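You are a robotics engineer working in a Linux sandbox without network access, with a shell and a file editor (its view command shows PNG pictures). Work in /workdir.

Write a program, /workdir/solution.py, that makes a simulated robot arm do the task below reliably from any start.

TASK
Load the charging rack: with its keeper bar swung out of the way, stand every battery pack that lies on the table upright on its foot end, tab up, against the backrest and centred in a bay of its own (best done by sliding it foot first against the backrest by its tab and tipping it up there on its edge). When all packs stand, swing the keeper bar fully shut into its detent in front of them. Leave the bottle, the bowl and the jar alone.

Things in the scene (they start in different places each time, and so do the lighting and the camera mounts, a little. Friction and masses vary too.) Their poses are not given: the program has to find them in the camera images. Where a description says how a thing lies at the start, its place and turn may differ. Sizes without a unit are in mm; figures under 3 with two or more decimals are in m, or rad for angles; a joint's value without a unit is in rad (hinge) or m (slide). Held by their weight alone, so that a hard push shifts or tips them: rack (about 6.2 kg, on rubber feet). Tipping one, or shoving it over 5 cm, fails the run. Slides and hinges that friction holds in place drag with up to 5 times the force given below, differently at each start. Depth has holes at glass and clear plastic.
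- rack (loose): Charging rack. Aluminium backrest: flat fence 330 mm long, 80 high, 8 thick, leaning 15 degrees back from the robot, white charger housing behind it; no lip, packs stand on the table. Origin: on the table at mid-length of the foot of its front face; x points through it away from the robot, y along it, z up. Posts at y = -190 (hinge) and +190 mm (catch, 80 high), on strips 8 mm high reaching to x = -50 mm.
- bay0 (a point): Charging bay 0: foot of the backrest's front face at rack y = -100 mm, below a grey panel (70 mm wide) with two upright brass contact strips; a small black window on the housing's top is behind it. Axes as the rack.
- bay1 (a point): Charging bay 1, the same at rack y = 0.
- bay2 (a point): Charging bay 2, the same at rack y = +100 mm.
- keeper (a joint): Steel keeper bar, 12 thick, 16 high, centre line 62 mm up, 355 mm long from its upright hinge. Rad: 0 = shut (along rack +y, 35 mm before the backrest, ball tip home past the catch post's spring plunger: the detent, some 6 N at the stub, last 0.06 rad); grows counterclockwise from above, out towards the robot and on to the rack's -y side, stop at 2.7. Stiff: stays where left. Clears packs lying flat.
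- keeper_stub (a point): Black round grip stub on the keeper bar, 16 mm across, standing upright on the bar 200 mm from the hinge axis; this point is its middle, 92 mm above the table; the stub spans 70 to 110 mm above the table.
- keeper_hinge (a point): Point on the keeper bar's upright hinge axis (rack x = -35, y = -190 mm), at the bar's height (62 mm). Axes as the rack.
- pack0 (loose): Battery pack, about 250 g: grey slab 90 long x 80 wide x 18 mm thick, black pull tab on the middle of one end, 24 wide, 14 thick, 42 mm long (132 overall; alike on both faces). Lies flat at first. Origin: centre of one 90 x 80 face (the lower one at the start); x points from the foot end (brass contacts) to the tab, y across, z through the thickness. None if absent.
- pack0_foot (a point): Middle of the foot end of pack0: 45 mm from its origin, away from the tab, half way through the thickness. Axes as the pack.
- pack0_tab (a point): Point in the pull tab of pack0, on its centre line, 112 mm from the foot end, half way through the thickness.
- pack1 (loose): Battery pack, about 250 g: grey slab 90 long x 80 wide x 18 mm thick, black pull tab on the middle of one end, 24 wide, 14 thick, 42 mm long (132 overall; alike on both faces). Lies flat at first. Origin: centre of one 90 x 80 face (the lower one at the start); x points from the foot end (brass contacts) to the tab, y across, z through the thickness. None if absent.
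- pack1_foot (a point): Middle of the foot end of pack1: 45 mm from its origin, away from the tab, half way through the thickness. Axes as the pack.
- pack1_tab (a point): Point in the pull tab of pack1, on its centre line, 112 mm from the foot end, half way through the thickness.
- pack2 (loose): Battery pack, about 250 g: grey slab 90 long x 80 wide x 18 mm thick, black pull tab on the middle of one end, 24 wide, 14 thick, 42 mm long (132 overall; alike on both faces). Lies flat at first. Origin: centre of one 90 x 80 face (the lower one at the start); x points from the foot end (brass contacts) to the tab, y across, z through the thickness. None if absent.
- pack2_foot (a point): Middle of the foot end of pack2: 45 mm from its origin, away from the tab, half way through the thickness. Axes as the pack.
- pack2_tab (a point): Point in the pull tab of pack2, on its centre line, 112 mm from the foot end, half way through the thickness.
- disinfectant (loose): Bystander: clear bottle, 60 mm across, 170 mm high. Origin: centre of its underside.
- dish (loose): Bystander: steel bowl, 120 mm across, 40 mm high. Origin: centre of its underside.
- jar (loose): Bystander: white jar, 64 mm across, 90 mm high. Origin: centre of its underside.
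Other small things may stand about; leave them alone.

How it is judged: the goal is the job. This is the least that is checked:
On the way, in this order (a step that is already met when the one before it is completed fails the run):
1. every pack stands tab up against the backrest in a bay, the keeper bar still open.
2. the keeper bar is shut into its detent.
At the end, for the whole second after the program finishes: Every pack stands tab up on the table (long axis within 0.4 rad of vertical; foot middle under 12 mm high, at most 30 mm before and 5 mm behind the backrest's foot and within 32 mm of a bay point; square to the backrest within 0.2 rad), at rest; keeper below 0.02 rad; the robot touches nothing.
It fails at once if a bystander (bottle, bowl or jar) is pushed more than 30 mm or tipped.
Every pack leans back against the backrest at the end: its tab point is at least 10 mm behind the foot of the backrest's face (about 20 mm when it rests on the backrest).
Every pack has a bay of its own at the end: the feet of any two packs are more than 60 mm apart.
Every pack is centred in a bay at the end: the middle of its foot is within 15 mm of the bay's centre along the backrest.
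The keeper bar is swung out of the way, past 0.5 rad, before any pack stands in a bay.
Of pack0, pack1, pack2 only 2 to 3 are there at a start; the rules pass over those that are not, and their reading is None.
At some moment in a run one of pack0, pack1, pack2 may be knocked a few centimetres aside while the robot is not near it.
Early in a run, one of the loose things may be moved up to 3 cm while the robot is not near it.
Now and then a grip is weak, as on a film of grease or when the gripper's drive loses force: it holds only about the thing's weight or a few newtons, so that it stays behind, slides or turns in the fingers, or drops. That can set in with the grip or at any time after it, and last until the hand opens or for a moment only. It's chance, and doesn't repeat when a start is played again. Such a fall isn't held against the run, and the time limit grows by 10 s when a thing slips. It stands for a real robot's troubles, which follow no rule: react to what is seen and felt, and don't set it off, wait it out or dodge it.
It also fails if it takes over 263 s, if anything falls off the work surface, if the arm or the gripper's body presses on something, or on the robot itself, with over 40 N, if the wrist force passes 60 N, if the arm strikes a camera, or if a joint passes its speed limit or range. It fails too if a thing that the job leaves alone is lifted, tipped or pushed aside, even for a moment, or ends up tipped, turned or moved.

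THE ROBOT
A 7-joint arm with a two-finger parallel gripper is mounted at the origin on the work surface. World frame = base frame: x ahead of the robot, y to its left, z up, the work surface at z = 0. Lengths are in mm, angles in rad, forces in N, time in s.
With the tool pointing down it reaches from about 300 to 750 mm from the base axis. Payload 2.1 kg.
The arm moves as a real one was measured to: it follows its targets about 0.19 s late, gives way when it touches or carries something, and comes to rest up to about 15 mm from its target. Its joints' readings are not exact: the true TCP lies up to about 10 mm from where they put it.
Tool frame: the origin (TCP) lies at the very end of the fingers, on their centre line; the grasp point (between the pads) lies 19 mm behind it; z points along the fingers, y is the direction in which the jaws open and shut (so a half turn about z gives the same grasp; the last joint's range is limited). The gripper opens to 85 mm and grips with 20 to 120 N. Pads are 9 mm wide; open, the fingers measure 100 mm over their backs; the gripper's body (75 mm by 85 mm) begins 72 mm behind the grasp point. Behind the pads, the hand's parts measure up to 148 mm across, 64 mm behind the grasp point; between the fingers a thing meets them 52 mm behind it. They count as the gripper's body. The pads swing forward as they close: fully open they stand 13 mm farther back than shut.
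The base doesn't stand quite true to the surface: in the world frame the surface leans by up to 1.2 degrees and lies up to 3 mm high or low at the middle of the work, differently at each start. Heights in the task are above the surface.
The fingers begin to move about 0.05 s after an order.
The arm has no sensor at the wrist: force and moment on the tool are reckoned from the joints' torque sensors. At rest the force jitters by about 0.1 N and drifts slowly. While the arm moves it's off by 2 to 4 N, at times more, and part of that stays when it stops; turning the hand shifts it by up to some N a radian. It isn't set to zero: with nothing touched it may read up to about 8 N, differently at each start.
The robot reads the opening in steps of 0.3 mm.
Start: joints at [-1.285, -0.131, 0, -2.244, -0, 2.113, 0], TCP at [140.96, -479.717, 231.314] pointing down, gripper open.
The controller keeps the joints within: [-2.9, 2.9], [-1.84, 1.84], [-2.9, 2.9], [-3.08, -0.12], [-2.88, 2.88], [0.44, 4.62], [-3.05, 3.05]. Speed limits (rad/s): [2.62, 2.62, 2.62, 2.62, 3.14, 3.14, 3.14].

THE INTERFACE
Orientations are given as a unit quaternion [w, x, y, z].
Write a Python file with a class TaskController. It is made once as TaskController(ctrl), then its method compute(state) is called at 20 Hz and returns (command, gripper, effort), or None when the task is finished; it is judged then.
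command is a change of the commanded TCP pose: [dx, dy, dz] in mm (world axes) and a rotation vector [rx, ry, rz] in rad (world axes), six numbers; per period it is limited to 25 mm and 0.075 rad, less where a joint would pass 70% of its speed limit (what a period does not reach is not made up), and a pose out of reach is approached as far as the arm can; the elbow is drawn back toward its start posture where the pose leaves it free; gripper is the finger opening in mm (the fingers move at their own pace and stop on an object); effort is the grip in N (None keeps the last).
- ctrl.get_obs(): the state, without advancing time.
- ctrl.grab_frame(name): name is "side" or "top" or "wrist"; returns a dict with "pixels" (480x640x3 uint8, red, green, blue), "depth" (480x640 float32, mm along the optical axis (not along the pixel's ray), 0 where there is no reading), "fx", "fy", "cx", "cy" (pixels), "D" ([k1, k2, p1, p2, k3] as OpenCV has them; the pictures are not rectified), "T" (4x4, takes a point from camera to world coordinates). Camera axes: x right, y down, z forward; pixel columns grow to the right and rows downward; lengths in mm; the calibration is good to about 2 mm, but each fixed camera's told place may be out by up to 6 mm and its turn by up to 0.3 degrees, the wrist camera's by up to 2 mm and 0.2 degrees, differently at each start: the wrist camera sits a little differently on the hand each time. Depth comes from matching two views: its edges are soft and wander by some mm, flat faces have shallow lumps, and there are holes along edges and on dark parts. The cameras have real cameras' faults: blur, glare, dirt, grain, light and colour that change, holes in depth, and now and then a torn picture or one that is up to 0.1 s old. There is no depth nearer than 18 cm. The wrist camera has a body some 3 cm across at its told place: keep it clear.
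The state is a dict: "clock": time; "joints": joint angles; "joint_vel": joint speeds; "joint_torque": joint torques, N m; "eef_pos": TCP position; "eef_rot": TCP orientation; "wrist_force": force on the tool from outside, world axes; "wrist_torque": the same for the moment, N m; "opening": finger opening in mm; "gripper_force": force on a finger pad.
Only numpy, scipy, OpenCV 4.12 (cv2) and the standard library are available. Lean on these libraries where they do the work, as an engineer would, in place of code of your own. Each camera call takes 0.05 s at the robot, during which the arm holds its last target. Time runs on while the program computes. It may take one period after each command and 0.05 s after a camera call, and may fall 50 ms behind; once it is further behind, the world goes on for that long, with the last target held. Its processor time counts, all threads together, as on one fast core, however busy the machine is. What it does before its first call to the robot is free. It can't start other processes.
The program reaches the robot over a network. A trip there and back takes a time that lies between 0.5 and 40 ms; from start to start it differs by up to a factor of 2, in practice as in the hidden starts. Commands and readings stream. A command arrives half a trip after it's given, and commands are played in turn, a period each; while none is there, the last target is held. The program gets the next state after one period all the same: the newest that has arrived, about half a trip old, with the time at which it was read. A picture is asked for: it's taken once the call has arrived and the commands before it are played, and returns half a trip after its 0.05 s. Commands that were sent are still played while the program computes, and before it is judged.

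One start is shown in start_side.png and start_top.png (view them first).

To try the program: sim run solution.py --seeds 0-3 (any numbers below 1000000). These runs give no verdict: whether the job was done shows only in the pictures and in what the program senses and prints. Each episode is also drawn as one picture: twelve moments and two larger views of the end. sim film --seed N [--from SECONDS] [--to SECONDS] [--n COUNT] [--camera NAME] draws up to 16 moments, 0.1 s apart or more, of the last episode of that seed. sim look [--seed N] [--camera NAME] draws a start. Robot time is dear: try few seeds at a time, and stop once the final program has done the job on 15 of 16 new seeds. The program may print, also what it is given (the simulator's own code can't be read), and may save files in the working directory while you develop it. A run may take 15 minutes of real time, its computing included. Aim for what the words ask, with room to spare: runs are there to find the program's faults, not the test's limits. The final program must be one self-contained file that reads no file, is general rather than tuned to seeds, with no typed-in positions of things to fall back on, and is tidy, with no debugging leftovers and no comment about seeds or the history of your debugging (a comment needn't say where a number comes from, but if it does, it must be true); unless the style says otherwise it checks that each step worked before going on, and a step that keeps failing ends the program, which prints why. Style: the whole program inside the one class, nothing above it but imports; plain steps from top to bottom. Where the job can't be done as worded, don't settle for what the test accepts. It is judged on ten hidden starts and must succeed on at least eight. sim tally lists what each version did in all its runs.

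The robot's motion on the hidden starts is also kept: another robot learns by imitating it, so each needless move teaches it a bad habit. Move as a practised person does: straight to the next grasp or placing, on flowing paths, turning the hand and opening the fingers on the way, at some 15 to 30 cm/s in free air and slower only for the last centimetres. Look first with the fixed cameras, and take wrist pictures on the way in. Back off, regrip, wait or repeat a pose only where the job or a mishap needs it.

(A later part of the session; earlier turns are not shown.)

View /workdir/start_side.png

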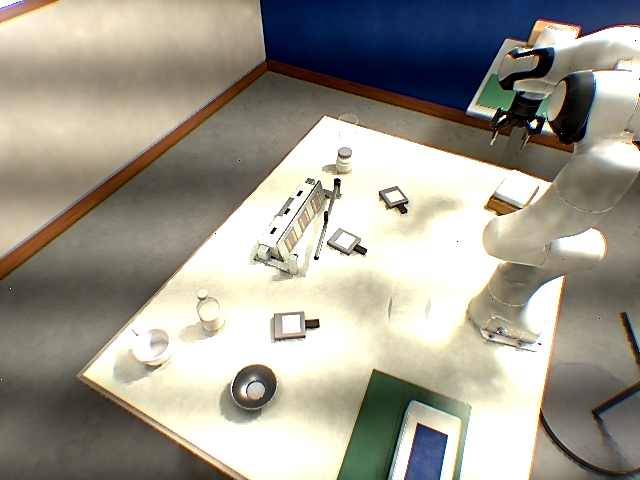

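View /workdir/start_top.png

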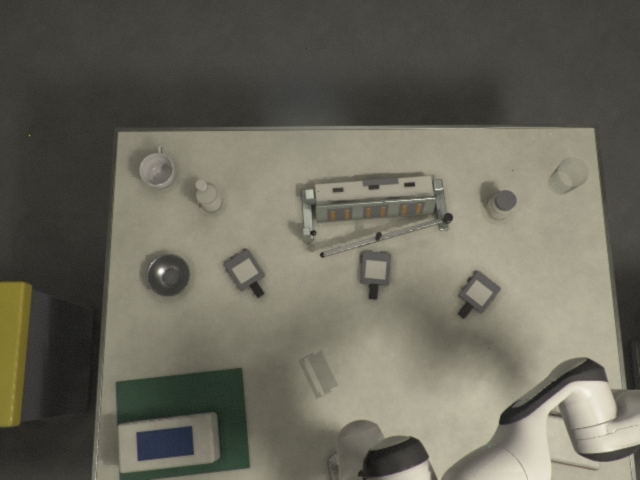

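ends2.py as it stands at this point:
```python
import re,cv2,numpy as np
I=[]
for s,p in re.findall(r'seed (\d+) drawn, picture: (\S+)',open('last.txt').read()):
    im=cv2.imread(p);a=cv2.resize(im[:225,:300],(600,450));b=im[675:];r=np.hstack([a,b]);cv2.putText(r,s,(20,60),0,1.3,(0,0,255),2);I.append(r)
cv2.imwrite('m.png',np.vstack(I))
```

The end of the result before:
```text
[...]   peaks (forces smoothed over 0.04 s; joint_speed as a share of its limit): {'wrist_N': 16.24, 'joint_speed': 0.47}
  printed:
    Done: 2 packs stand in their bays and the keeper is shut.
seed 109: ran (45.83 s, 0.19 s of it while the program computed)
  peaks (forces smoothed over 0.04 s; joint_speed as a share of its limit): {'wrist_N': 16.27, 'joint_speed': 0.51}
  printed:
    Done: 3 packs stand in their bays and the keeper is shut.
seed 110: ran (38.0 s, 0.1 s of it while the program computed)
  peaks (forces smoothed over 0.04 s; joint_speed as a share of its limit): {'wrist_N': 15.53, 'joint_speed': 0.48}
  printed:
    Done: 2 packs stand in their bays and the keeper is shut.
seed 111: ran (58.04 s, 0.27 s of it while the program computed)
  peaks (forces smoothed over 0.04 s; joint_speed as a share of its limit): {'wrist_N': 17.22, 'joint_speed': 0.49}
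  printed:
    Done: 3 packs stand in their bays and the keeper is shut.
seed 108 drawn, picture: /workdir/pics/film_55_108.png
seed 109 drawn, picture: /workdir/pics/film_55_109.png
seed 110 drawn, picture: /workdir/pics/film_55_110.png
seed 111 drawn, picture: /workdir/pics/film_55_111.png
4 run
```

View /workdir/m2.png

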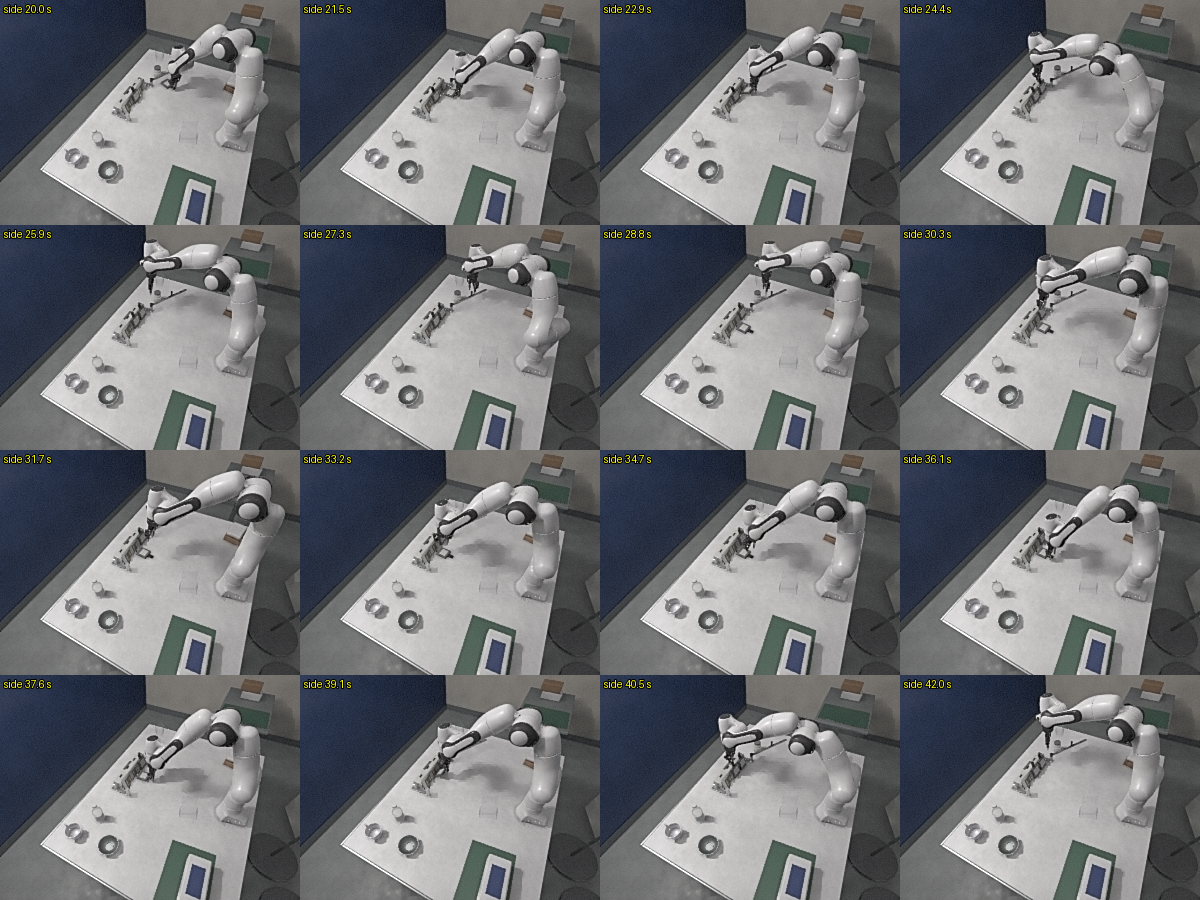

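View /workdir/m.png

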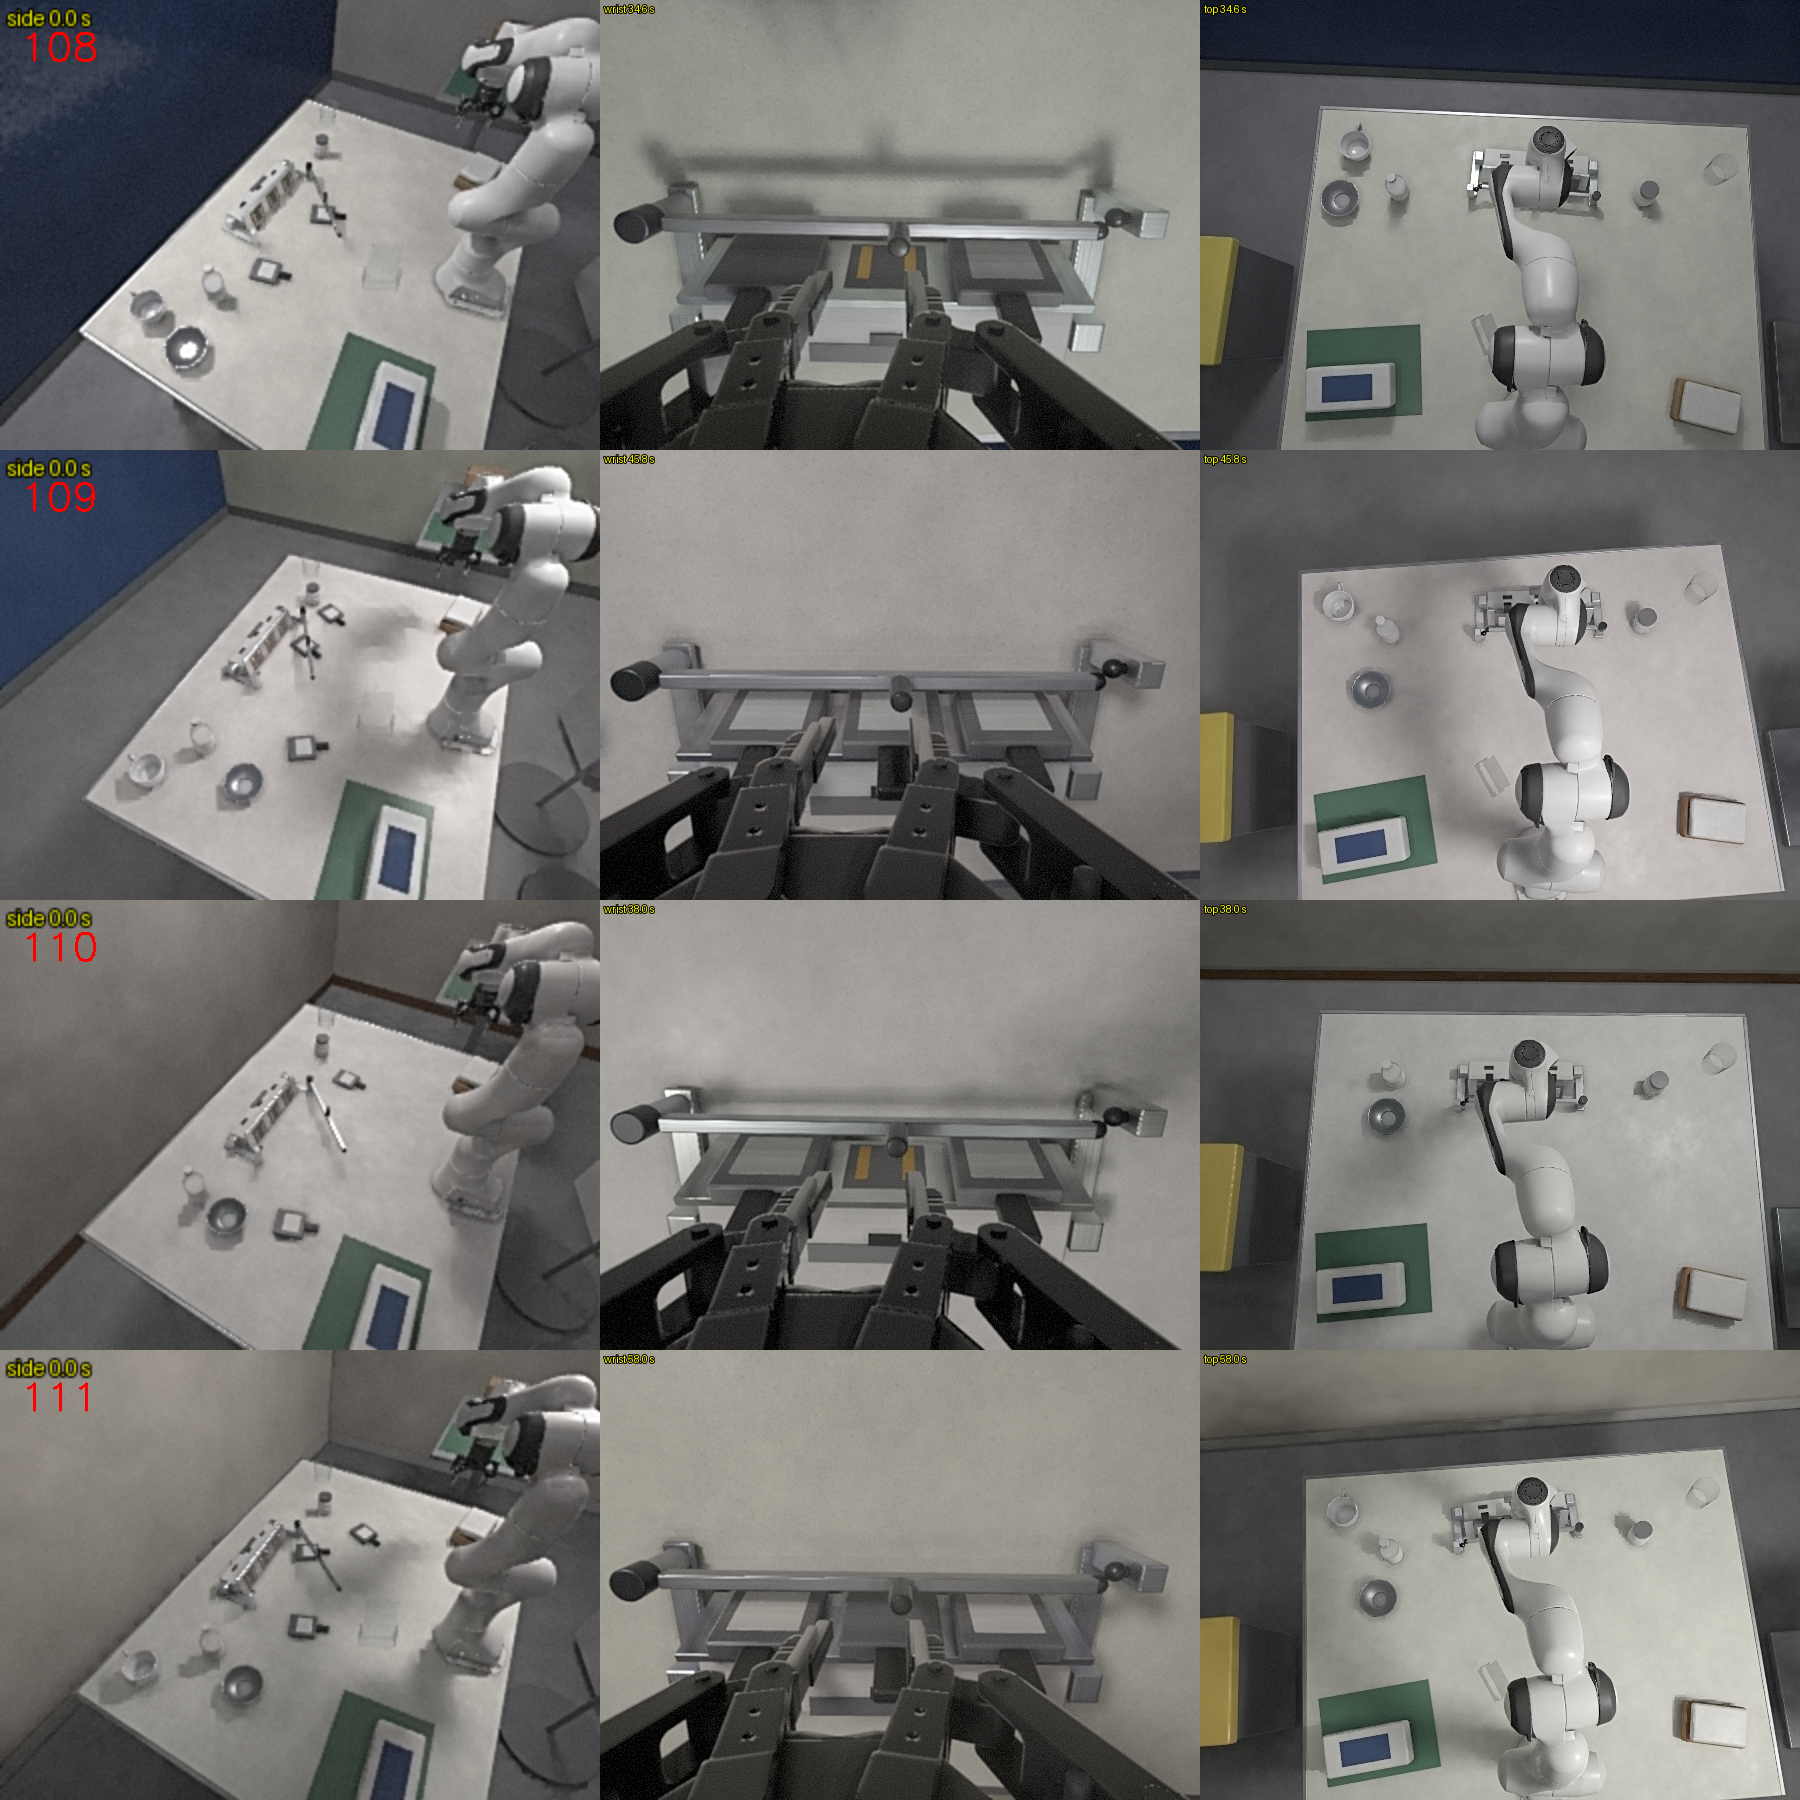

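```bash
cd /workdir && sim film --seed 111 --from 8 --to 50 --n 16 --camera side; cp $(ls -t pics/part_*_111.png | head -1) m2.png; sim run solution.py --seeds 112-115 > last.txt 2>&1; cat last.txt | tee -a final.txt | cut -c1-200; python3 ends2.py
```

View /workdir/m2.png

View /workdir/m.png

```text
picture: /workdir/pics/part_13_111.png
seed 112: ran (46.43 s, 0.23 s of it while the program computed)
  peaks (forces smoothed over 0.04 s; joint_speed as a share of its limit): {'wrist_N': 18.8, 'joint_speed': 0.48}
  printed:
    Done: 3 packs stand in their bays and the keeper is shut.
seed 113: ran (36.94 s, 0.18 s of it while the program computed)
  peaks (forces smoothed over 0.04 s; joint_speed as a share of its limit): {'wrist_N': 19.04, 'joint_speed': 0.46}
  printed:
    Done: 2 packs stand in their bays and the keeper is shut.
seed 114: ran (46.08 s, 0.22 s of it while the program computed)
  peaks (forces smoothed over 0.04 s; joint_speed as a share of its limit): {'wrist_N': 17.63, 'joint_speed': 0.46}
  printed:
    Done: 2 packs stand in their bays and the keeper is shut.
seed 115: ran (63.88 s, 0.14 s of it while the program computed)
  peaks (forces smoothed over 0.04 s; joint_speed as a share of its limit): {'wrist_N': 18.55, 'joint_speed': 0.46}
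  printed:
    Done: 3 packs stand in their bays and the keeper is shut.
seed 112 drawn, picture: /workdir/pics/film_59_112.png
seed 113 drawn, picture: /workdir/pics/film_59_113.png
seed 114 drawn, picture: /workdir/pics/film_59_114.png
seed 115 drawn, picture: /workdir/pics/film_59_115.png
4 run
```

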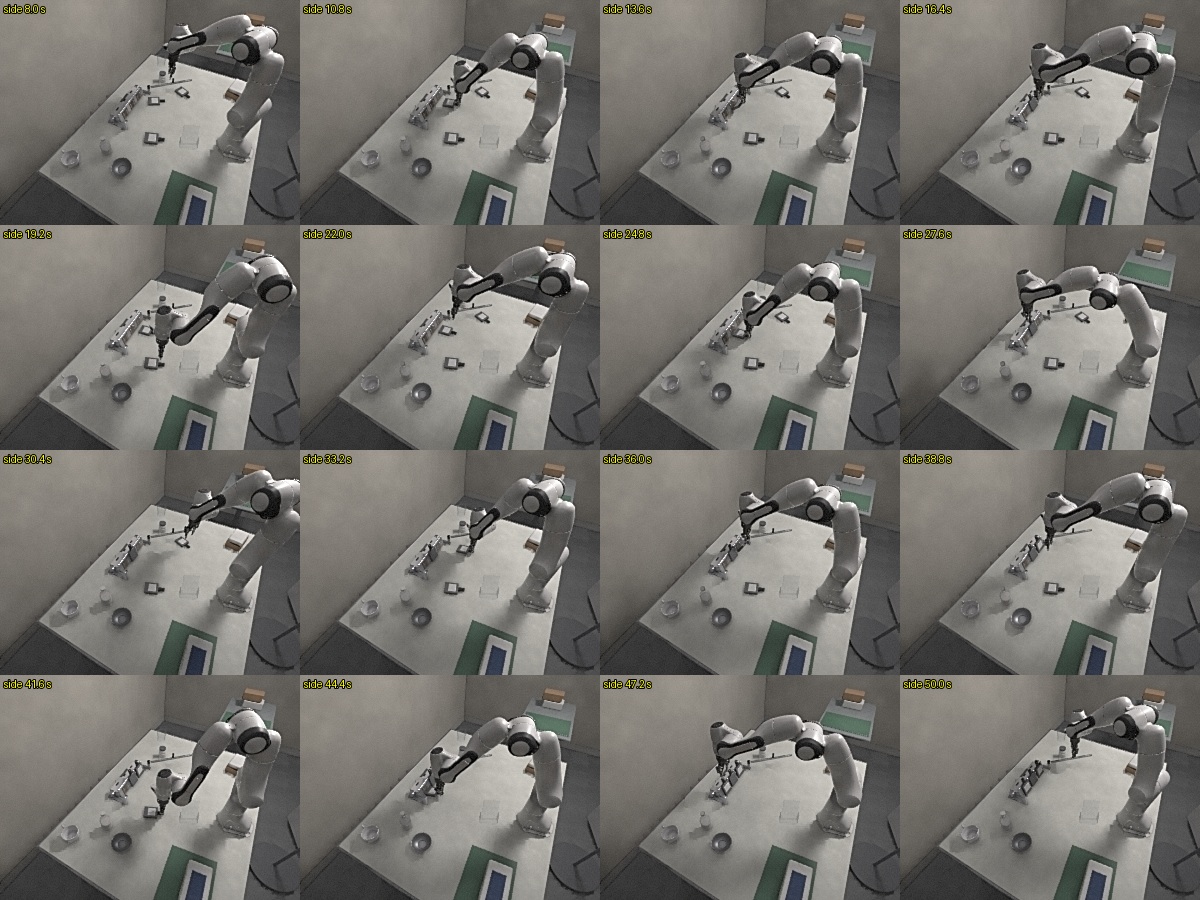

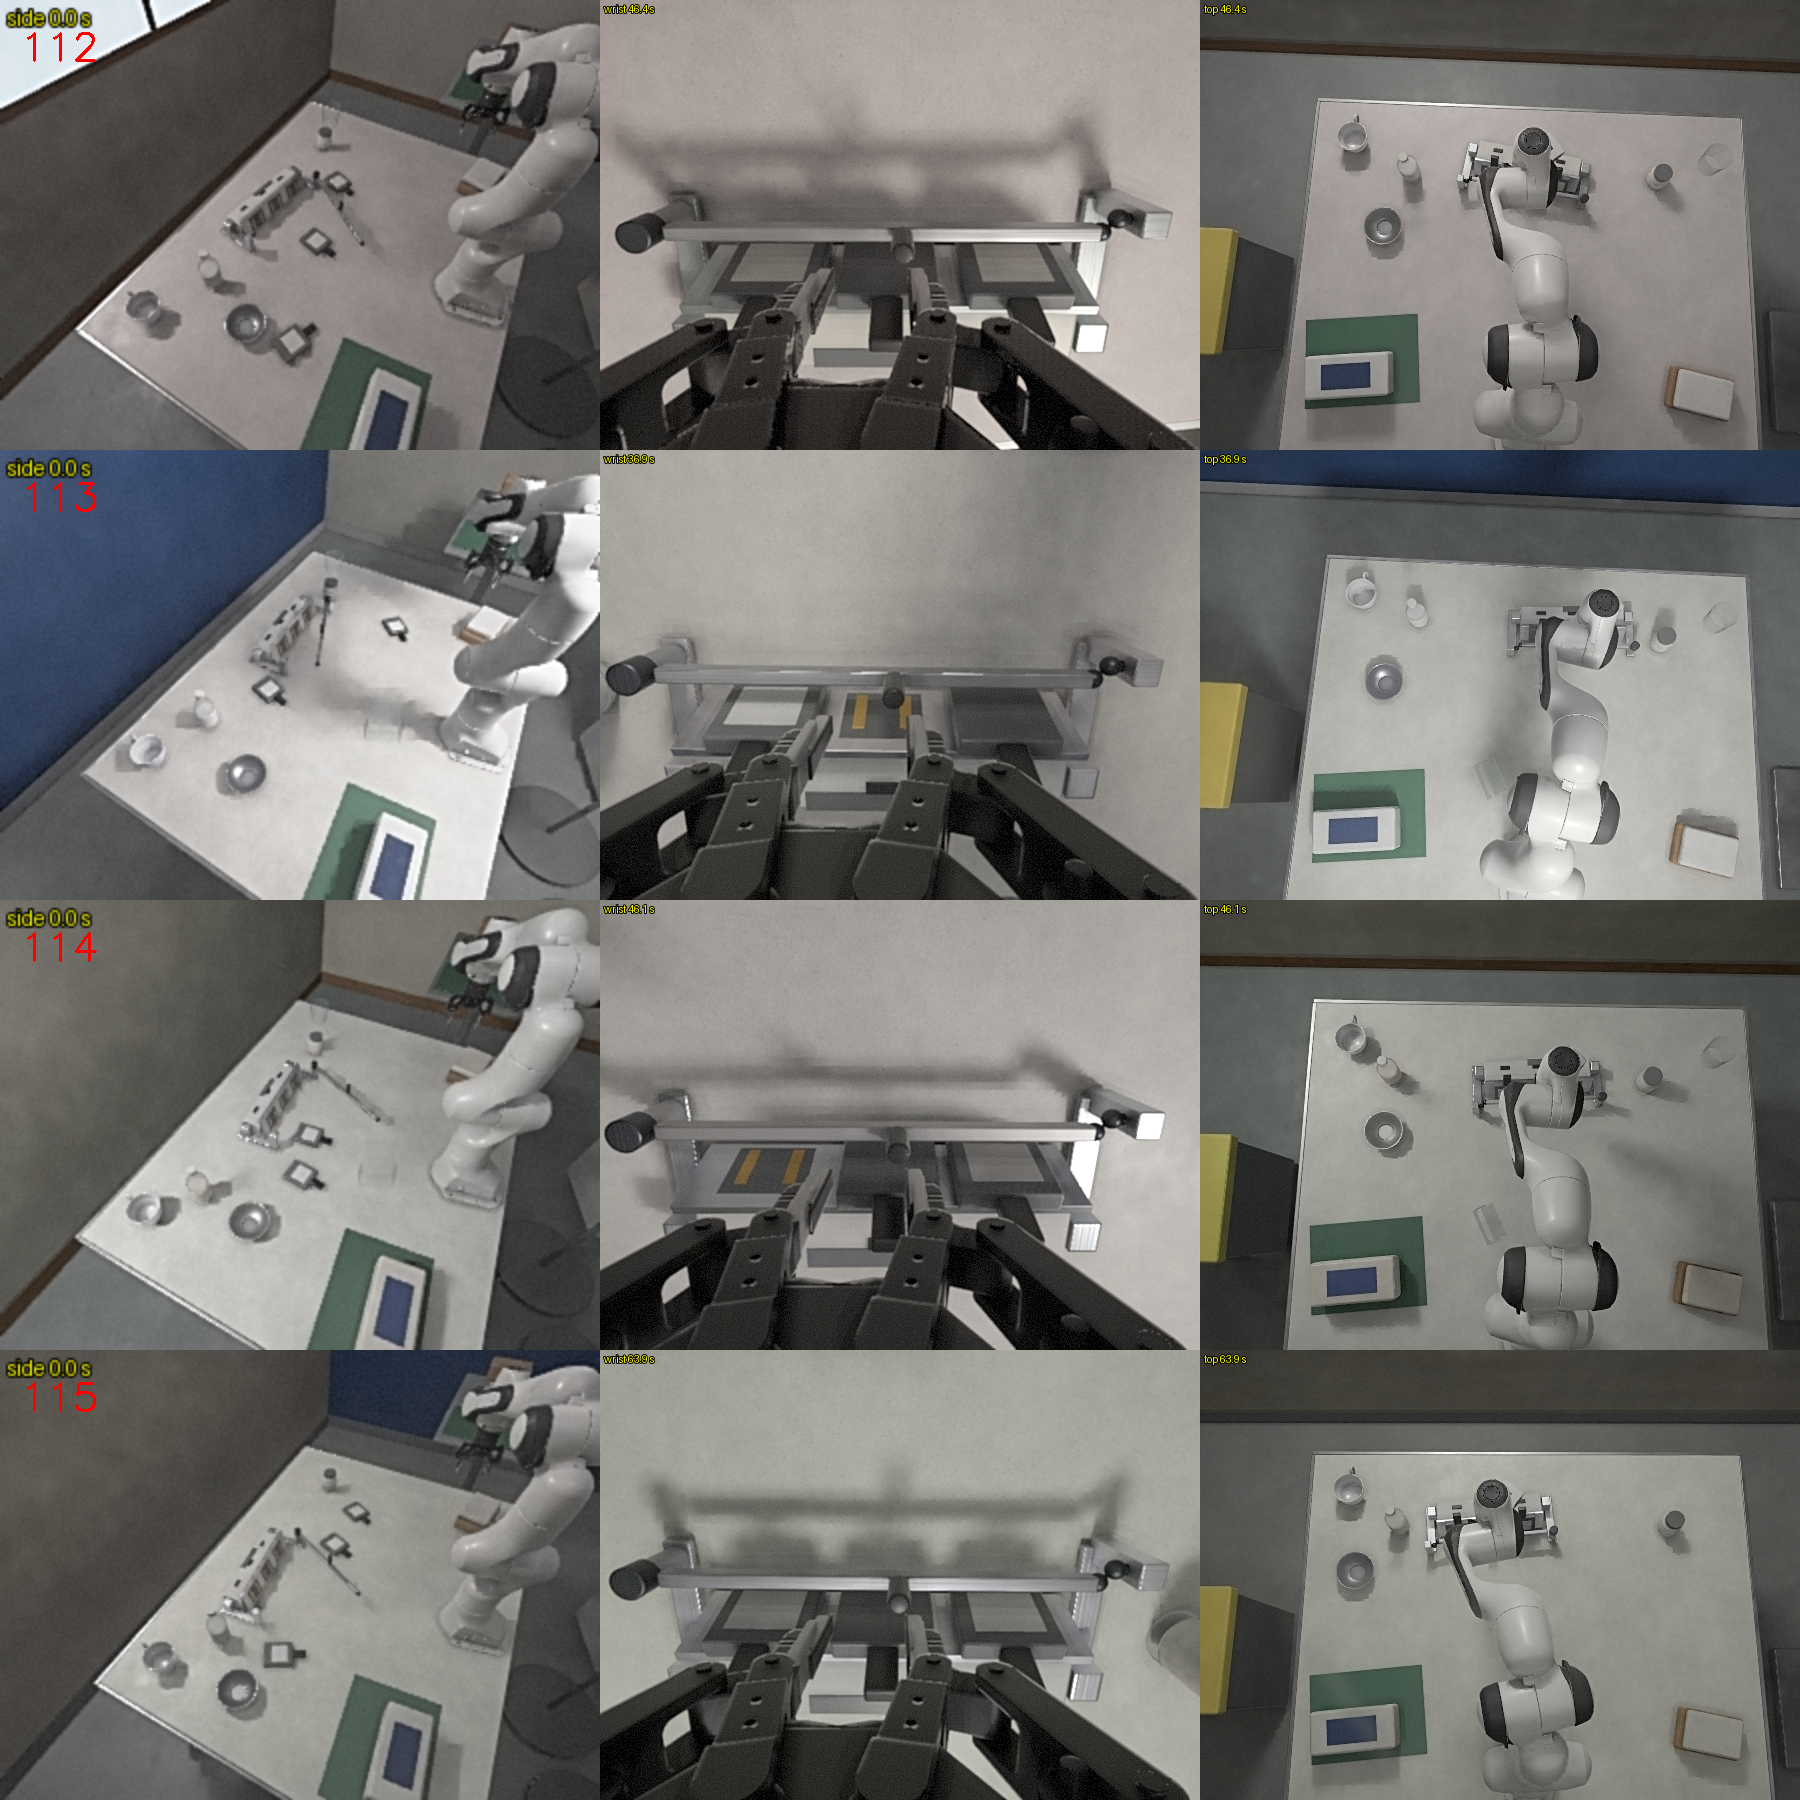

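```bash
cd /workdir && sim film --seed 114 --from 8 --to 38 --n 16 --camera side;  sim film --seed 115 --from 10 --to 55 --n 16 --camera side; python3 - <<'E'
import cv2,numpy as np,glob,re
g=lambda s:sorted(glob.glob(f'pics/part_*_{s}.png'),key=lambda p:int(p.split('_')[1]))[-1]
cv2.imwrite('m2.png',np.hstack([cv2.imread(g(s)) for s in (114,115)]))
I=[]
for s,p in re.findall(r'seed (\d+) drawn, picture: (\S+)',open('final.txt').read()):
    im=cv2.imread(p,0).astype(np.float32);a=im[:225,:300];b=im[450:675,900:1200];b=b*np.median(a)/np.median(b)
    o=np.clip(np.dstack([b,b,a]),0,255).astype(np.uint8)[35:215,30:270];o=cv2.resize(o,None,fx=2,fy=2,interpolation=cv2.INTER_CUBIC);cv2.putText(o,s,(5,30),0,1,(0,255,255),2);I.append(o)
cv2.imwrite('m.png',np.vstack([np.hstack(I[k:k+4]) for k in range(0,16,4)]))
E
sim tally | tail -30
```

View /workdir/m2.png

View /workdir/m.png

```text
picture: /workdir/pics/part_14_114.png
picture: /workdir/pics/part_15_115.png
versions 1-1: 12 runs
version 2, ex.py: 1 runs, on seeds 3; peak wrist force 8 N, highest fall 10 mm, largest shift of a thing to be left alone 0 mm
version 3, dev.py: 1 runs, on seeds 3; peak wrist force 8 N, highest fall 2 mm, largest shift of a thing to be left alone 0 mm
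version 4, dev.py: 2 runs, on seeds 2-3; peak wrist force 9 N, highest fall 20 mm, largest shift of a thing to be left alone 0 mm
version 5, dev.py: 2 runs, on seeds 2-3; peak wrist force 11 N, highest fall 15 mm, largest shift of a thing to be left alone 0 mm
version 6, dev.py: 2 runs, on seeds 2-3; peak wrist force 8 N, highest fall 17 mm, largest shift of a thing to be left alone 0 mm
version 7, dev.py: 2 runs, on seeds 2-3; peak wrist force 19 N, highest fall 8 mm, largest shift of a thing to be left alone 0 mm
version 8, dev.py: 5 runs, on seeds 0-1,3-5; peak wrist force 19 N, highest fall 12 mm, largest shift of a thing to be left alone 0 mm
version 9, dev.py: 4 runs, on seeds 6-9; peak wrist force 20 N, highest fall 18 mm, largest shift of a thing to be left alone 0 mm
version 10, dev.py: 6 runs, on seeds 10-15; peak wrist force 20 N, highest fall 0 mm, largest shift of a thing to be left alone 0 mm
version 11, dev.py: 4 runs, on seeds 14-17; peak wrist force 20 N, highest fall 24 mm, largest shift of a thing to be left alone 0 mm
version 12, dev.py: 2 runs, on seeds 17-18; peak wrist force 18 N, highest fall 23 mm, largest shift of a thing to be left alone 0 mm
version 13, solution.py as it stands: 16 runs, on seeds 100-115; peak wrist force 21 N, highest fall 18 mm, largest shift of a thing to be left alone 0 mm
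```

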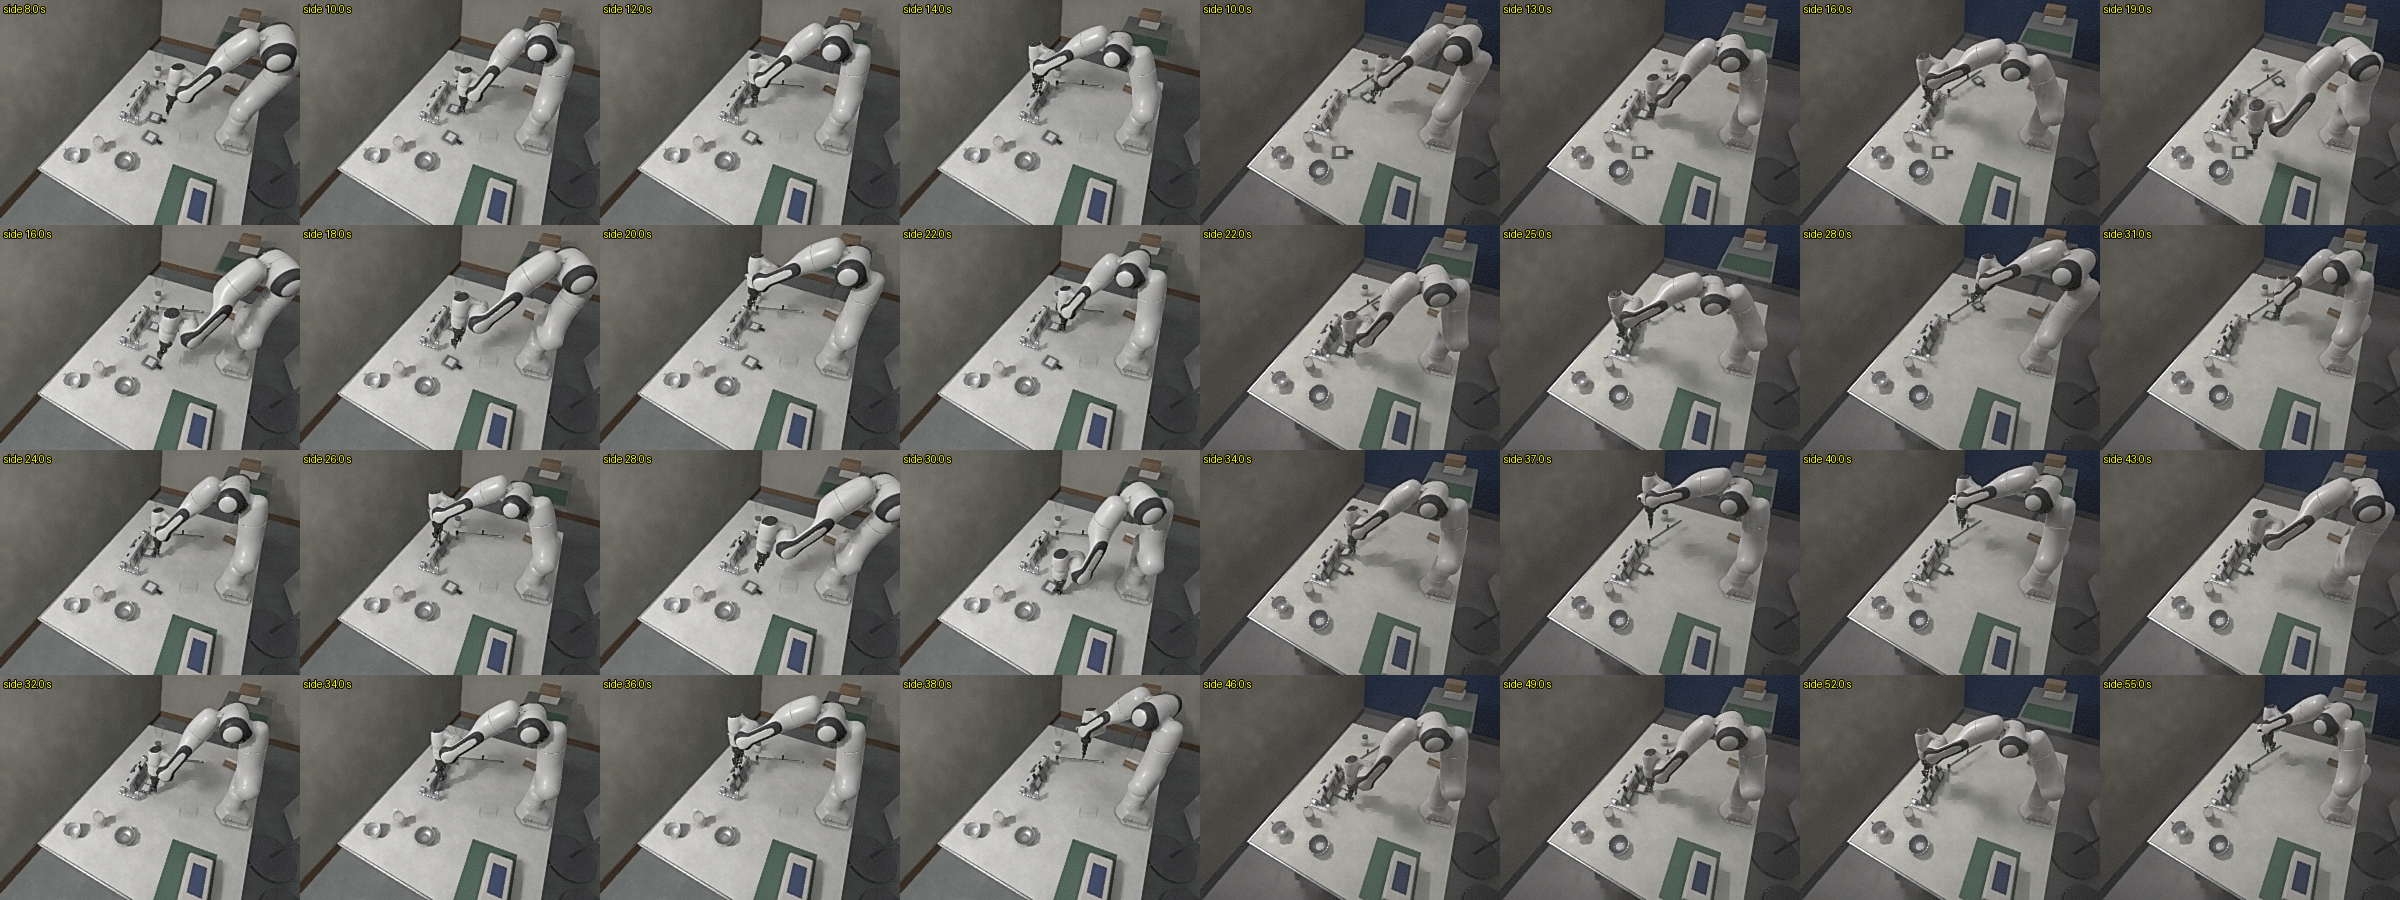

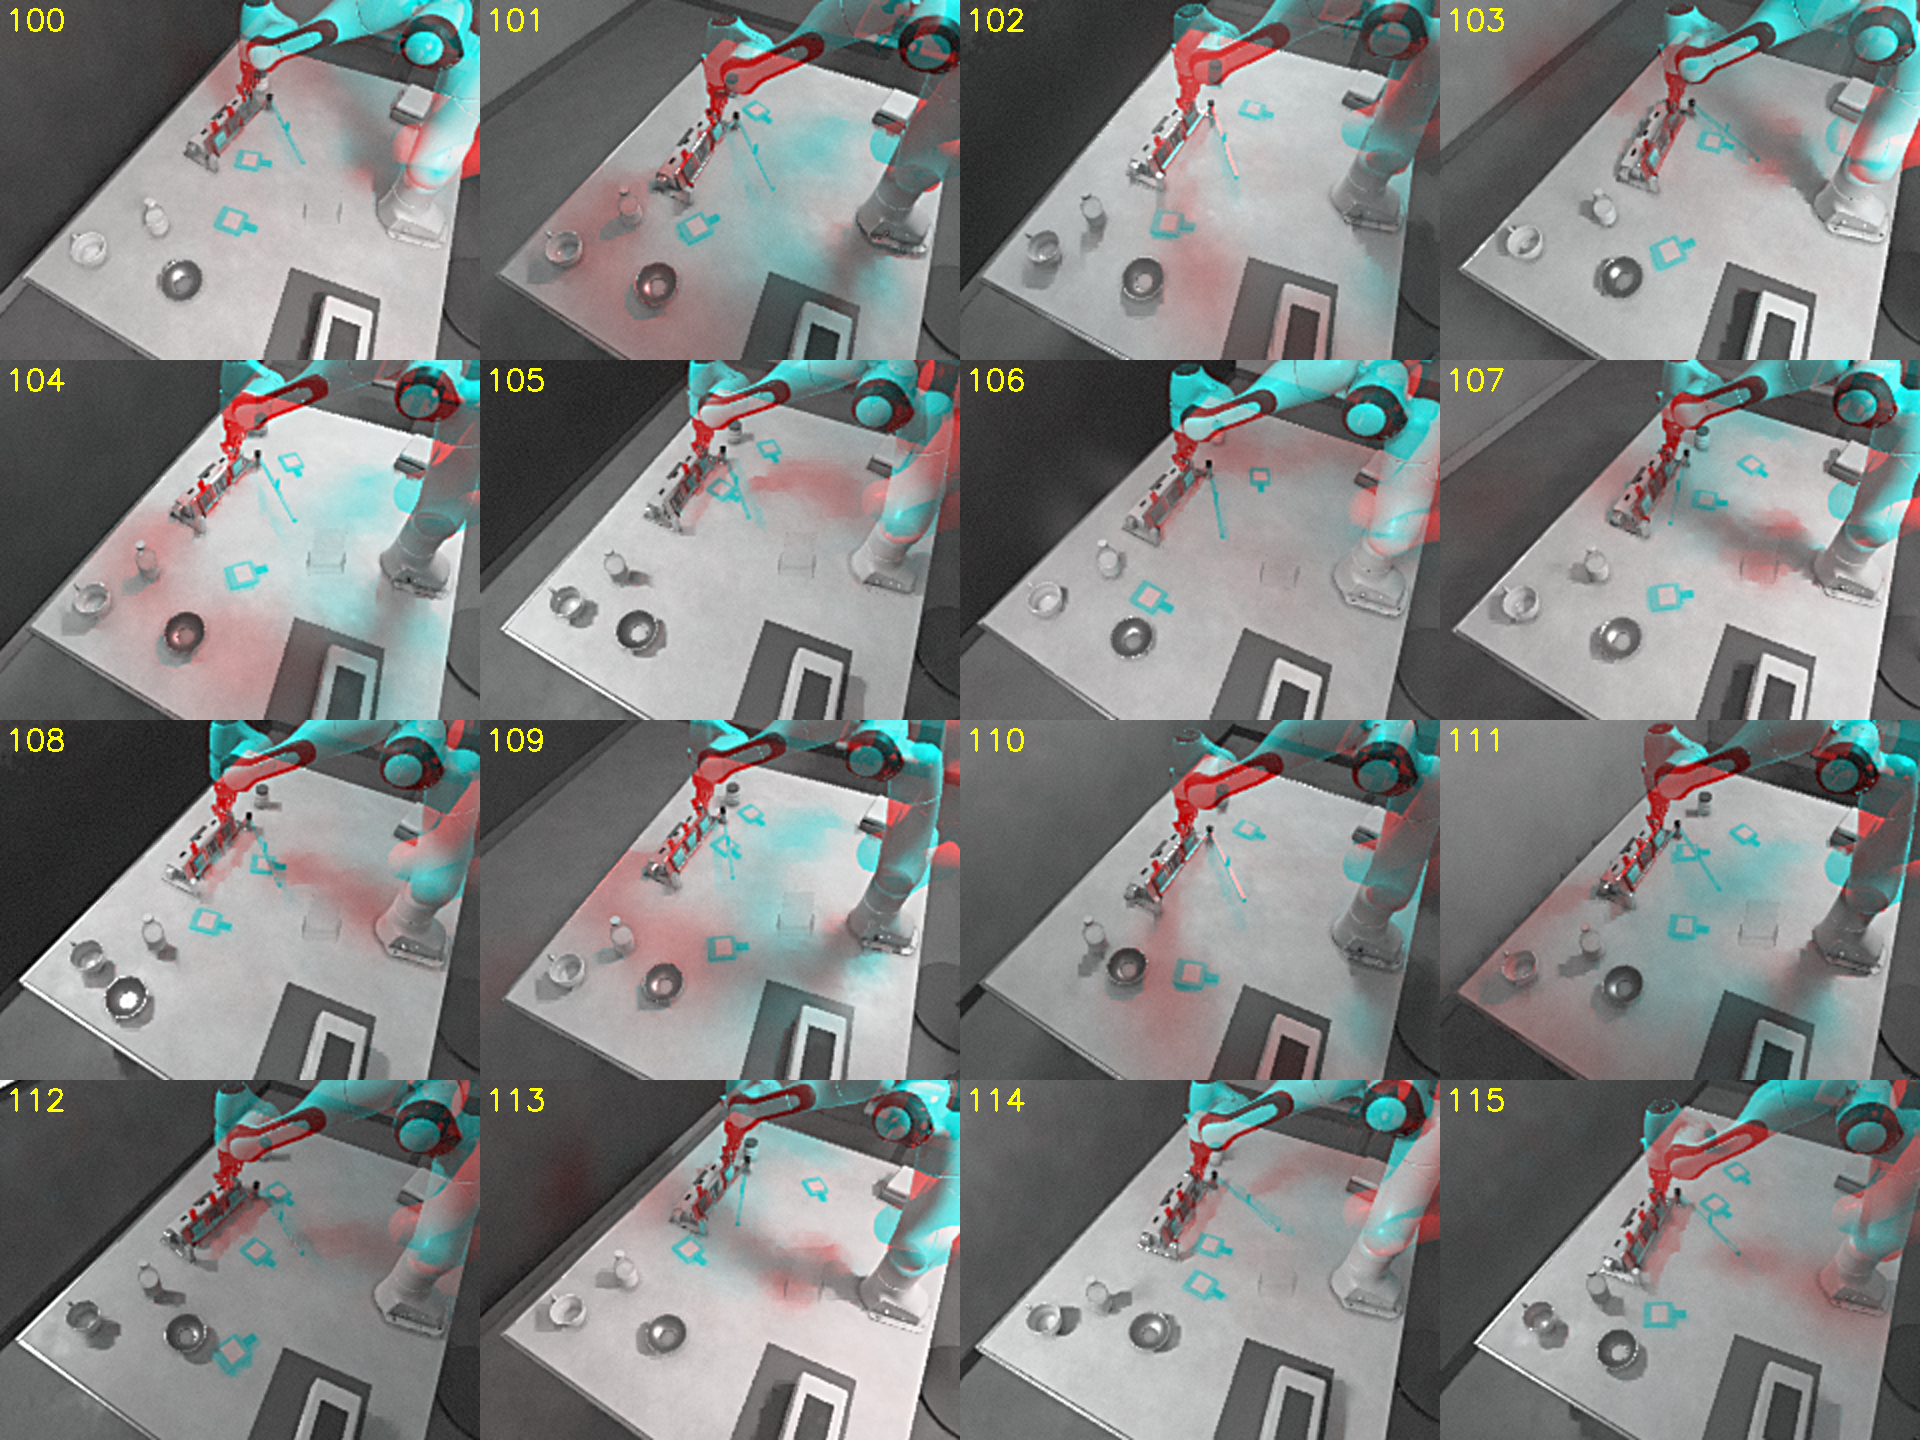

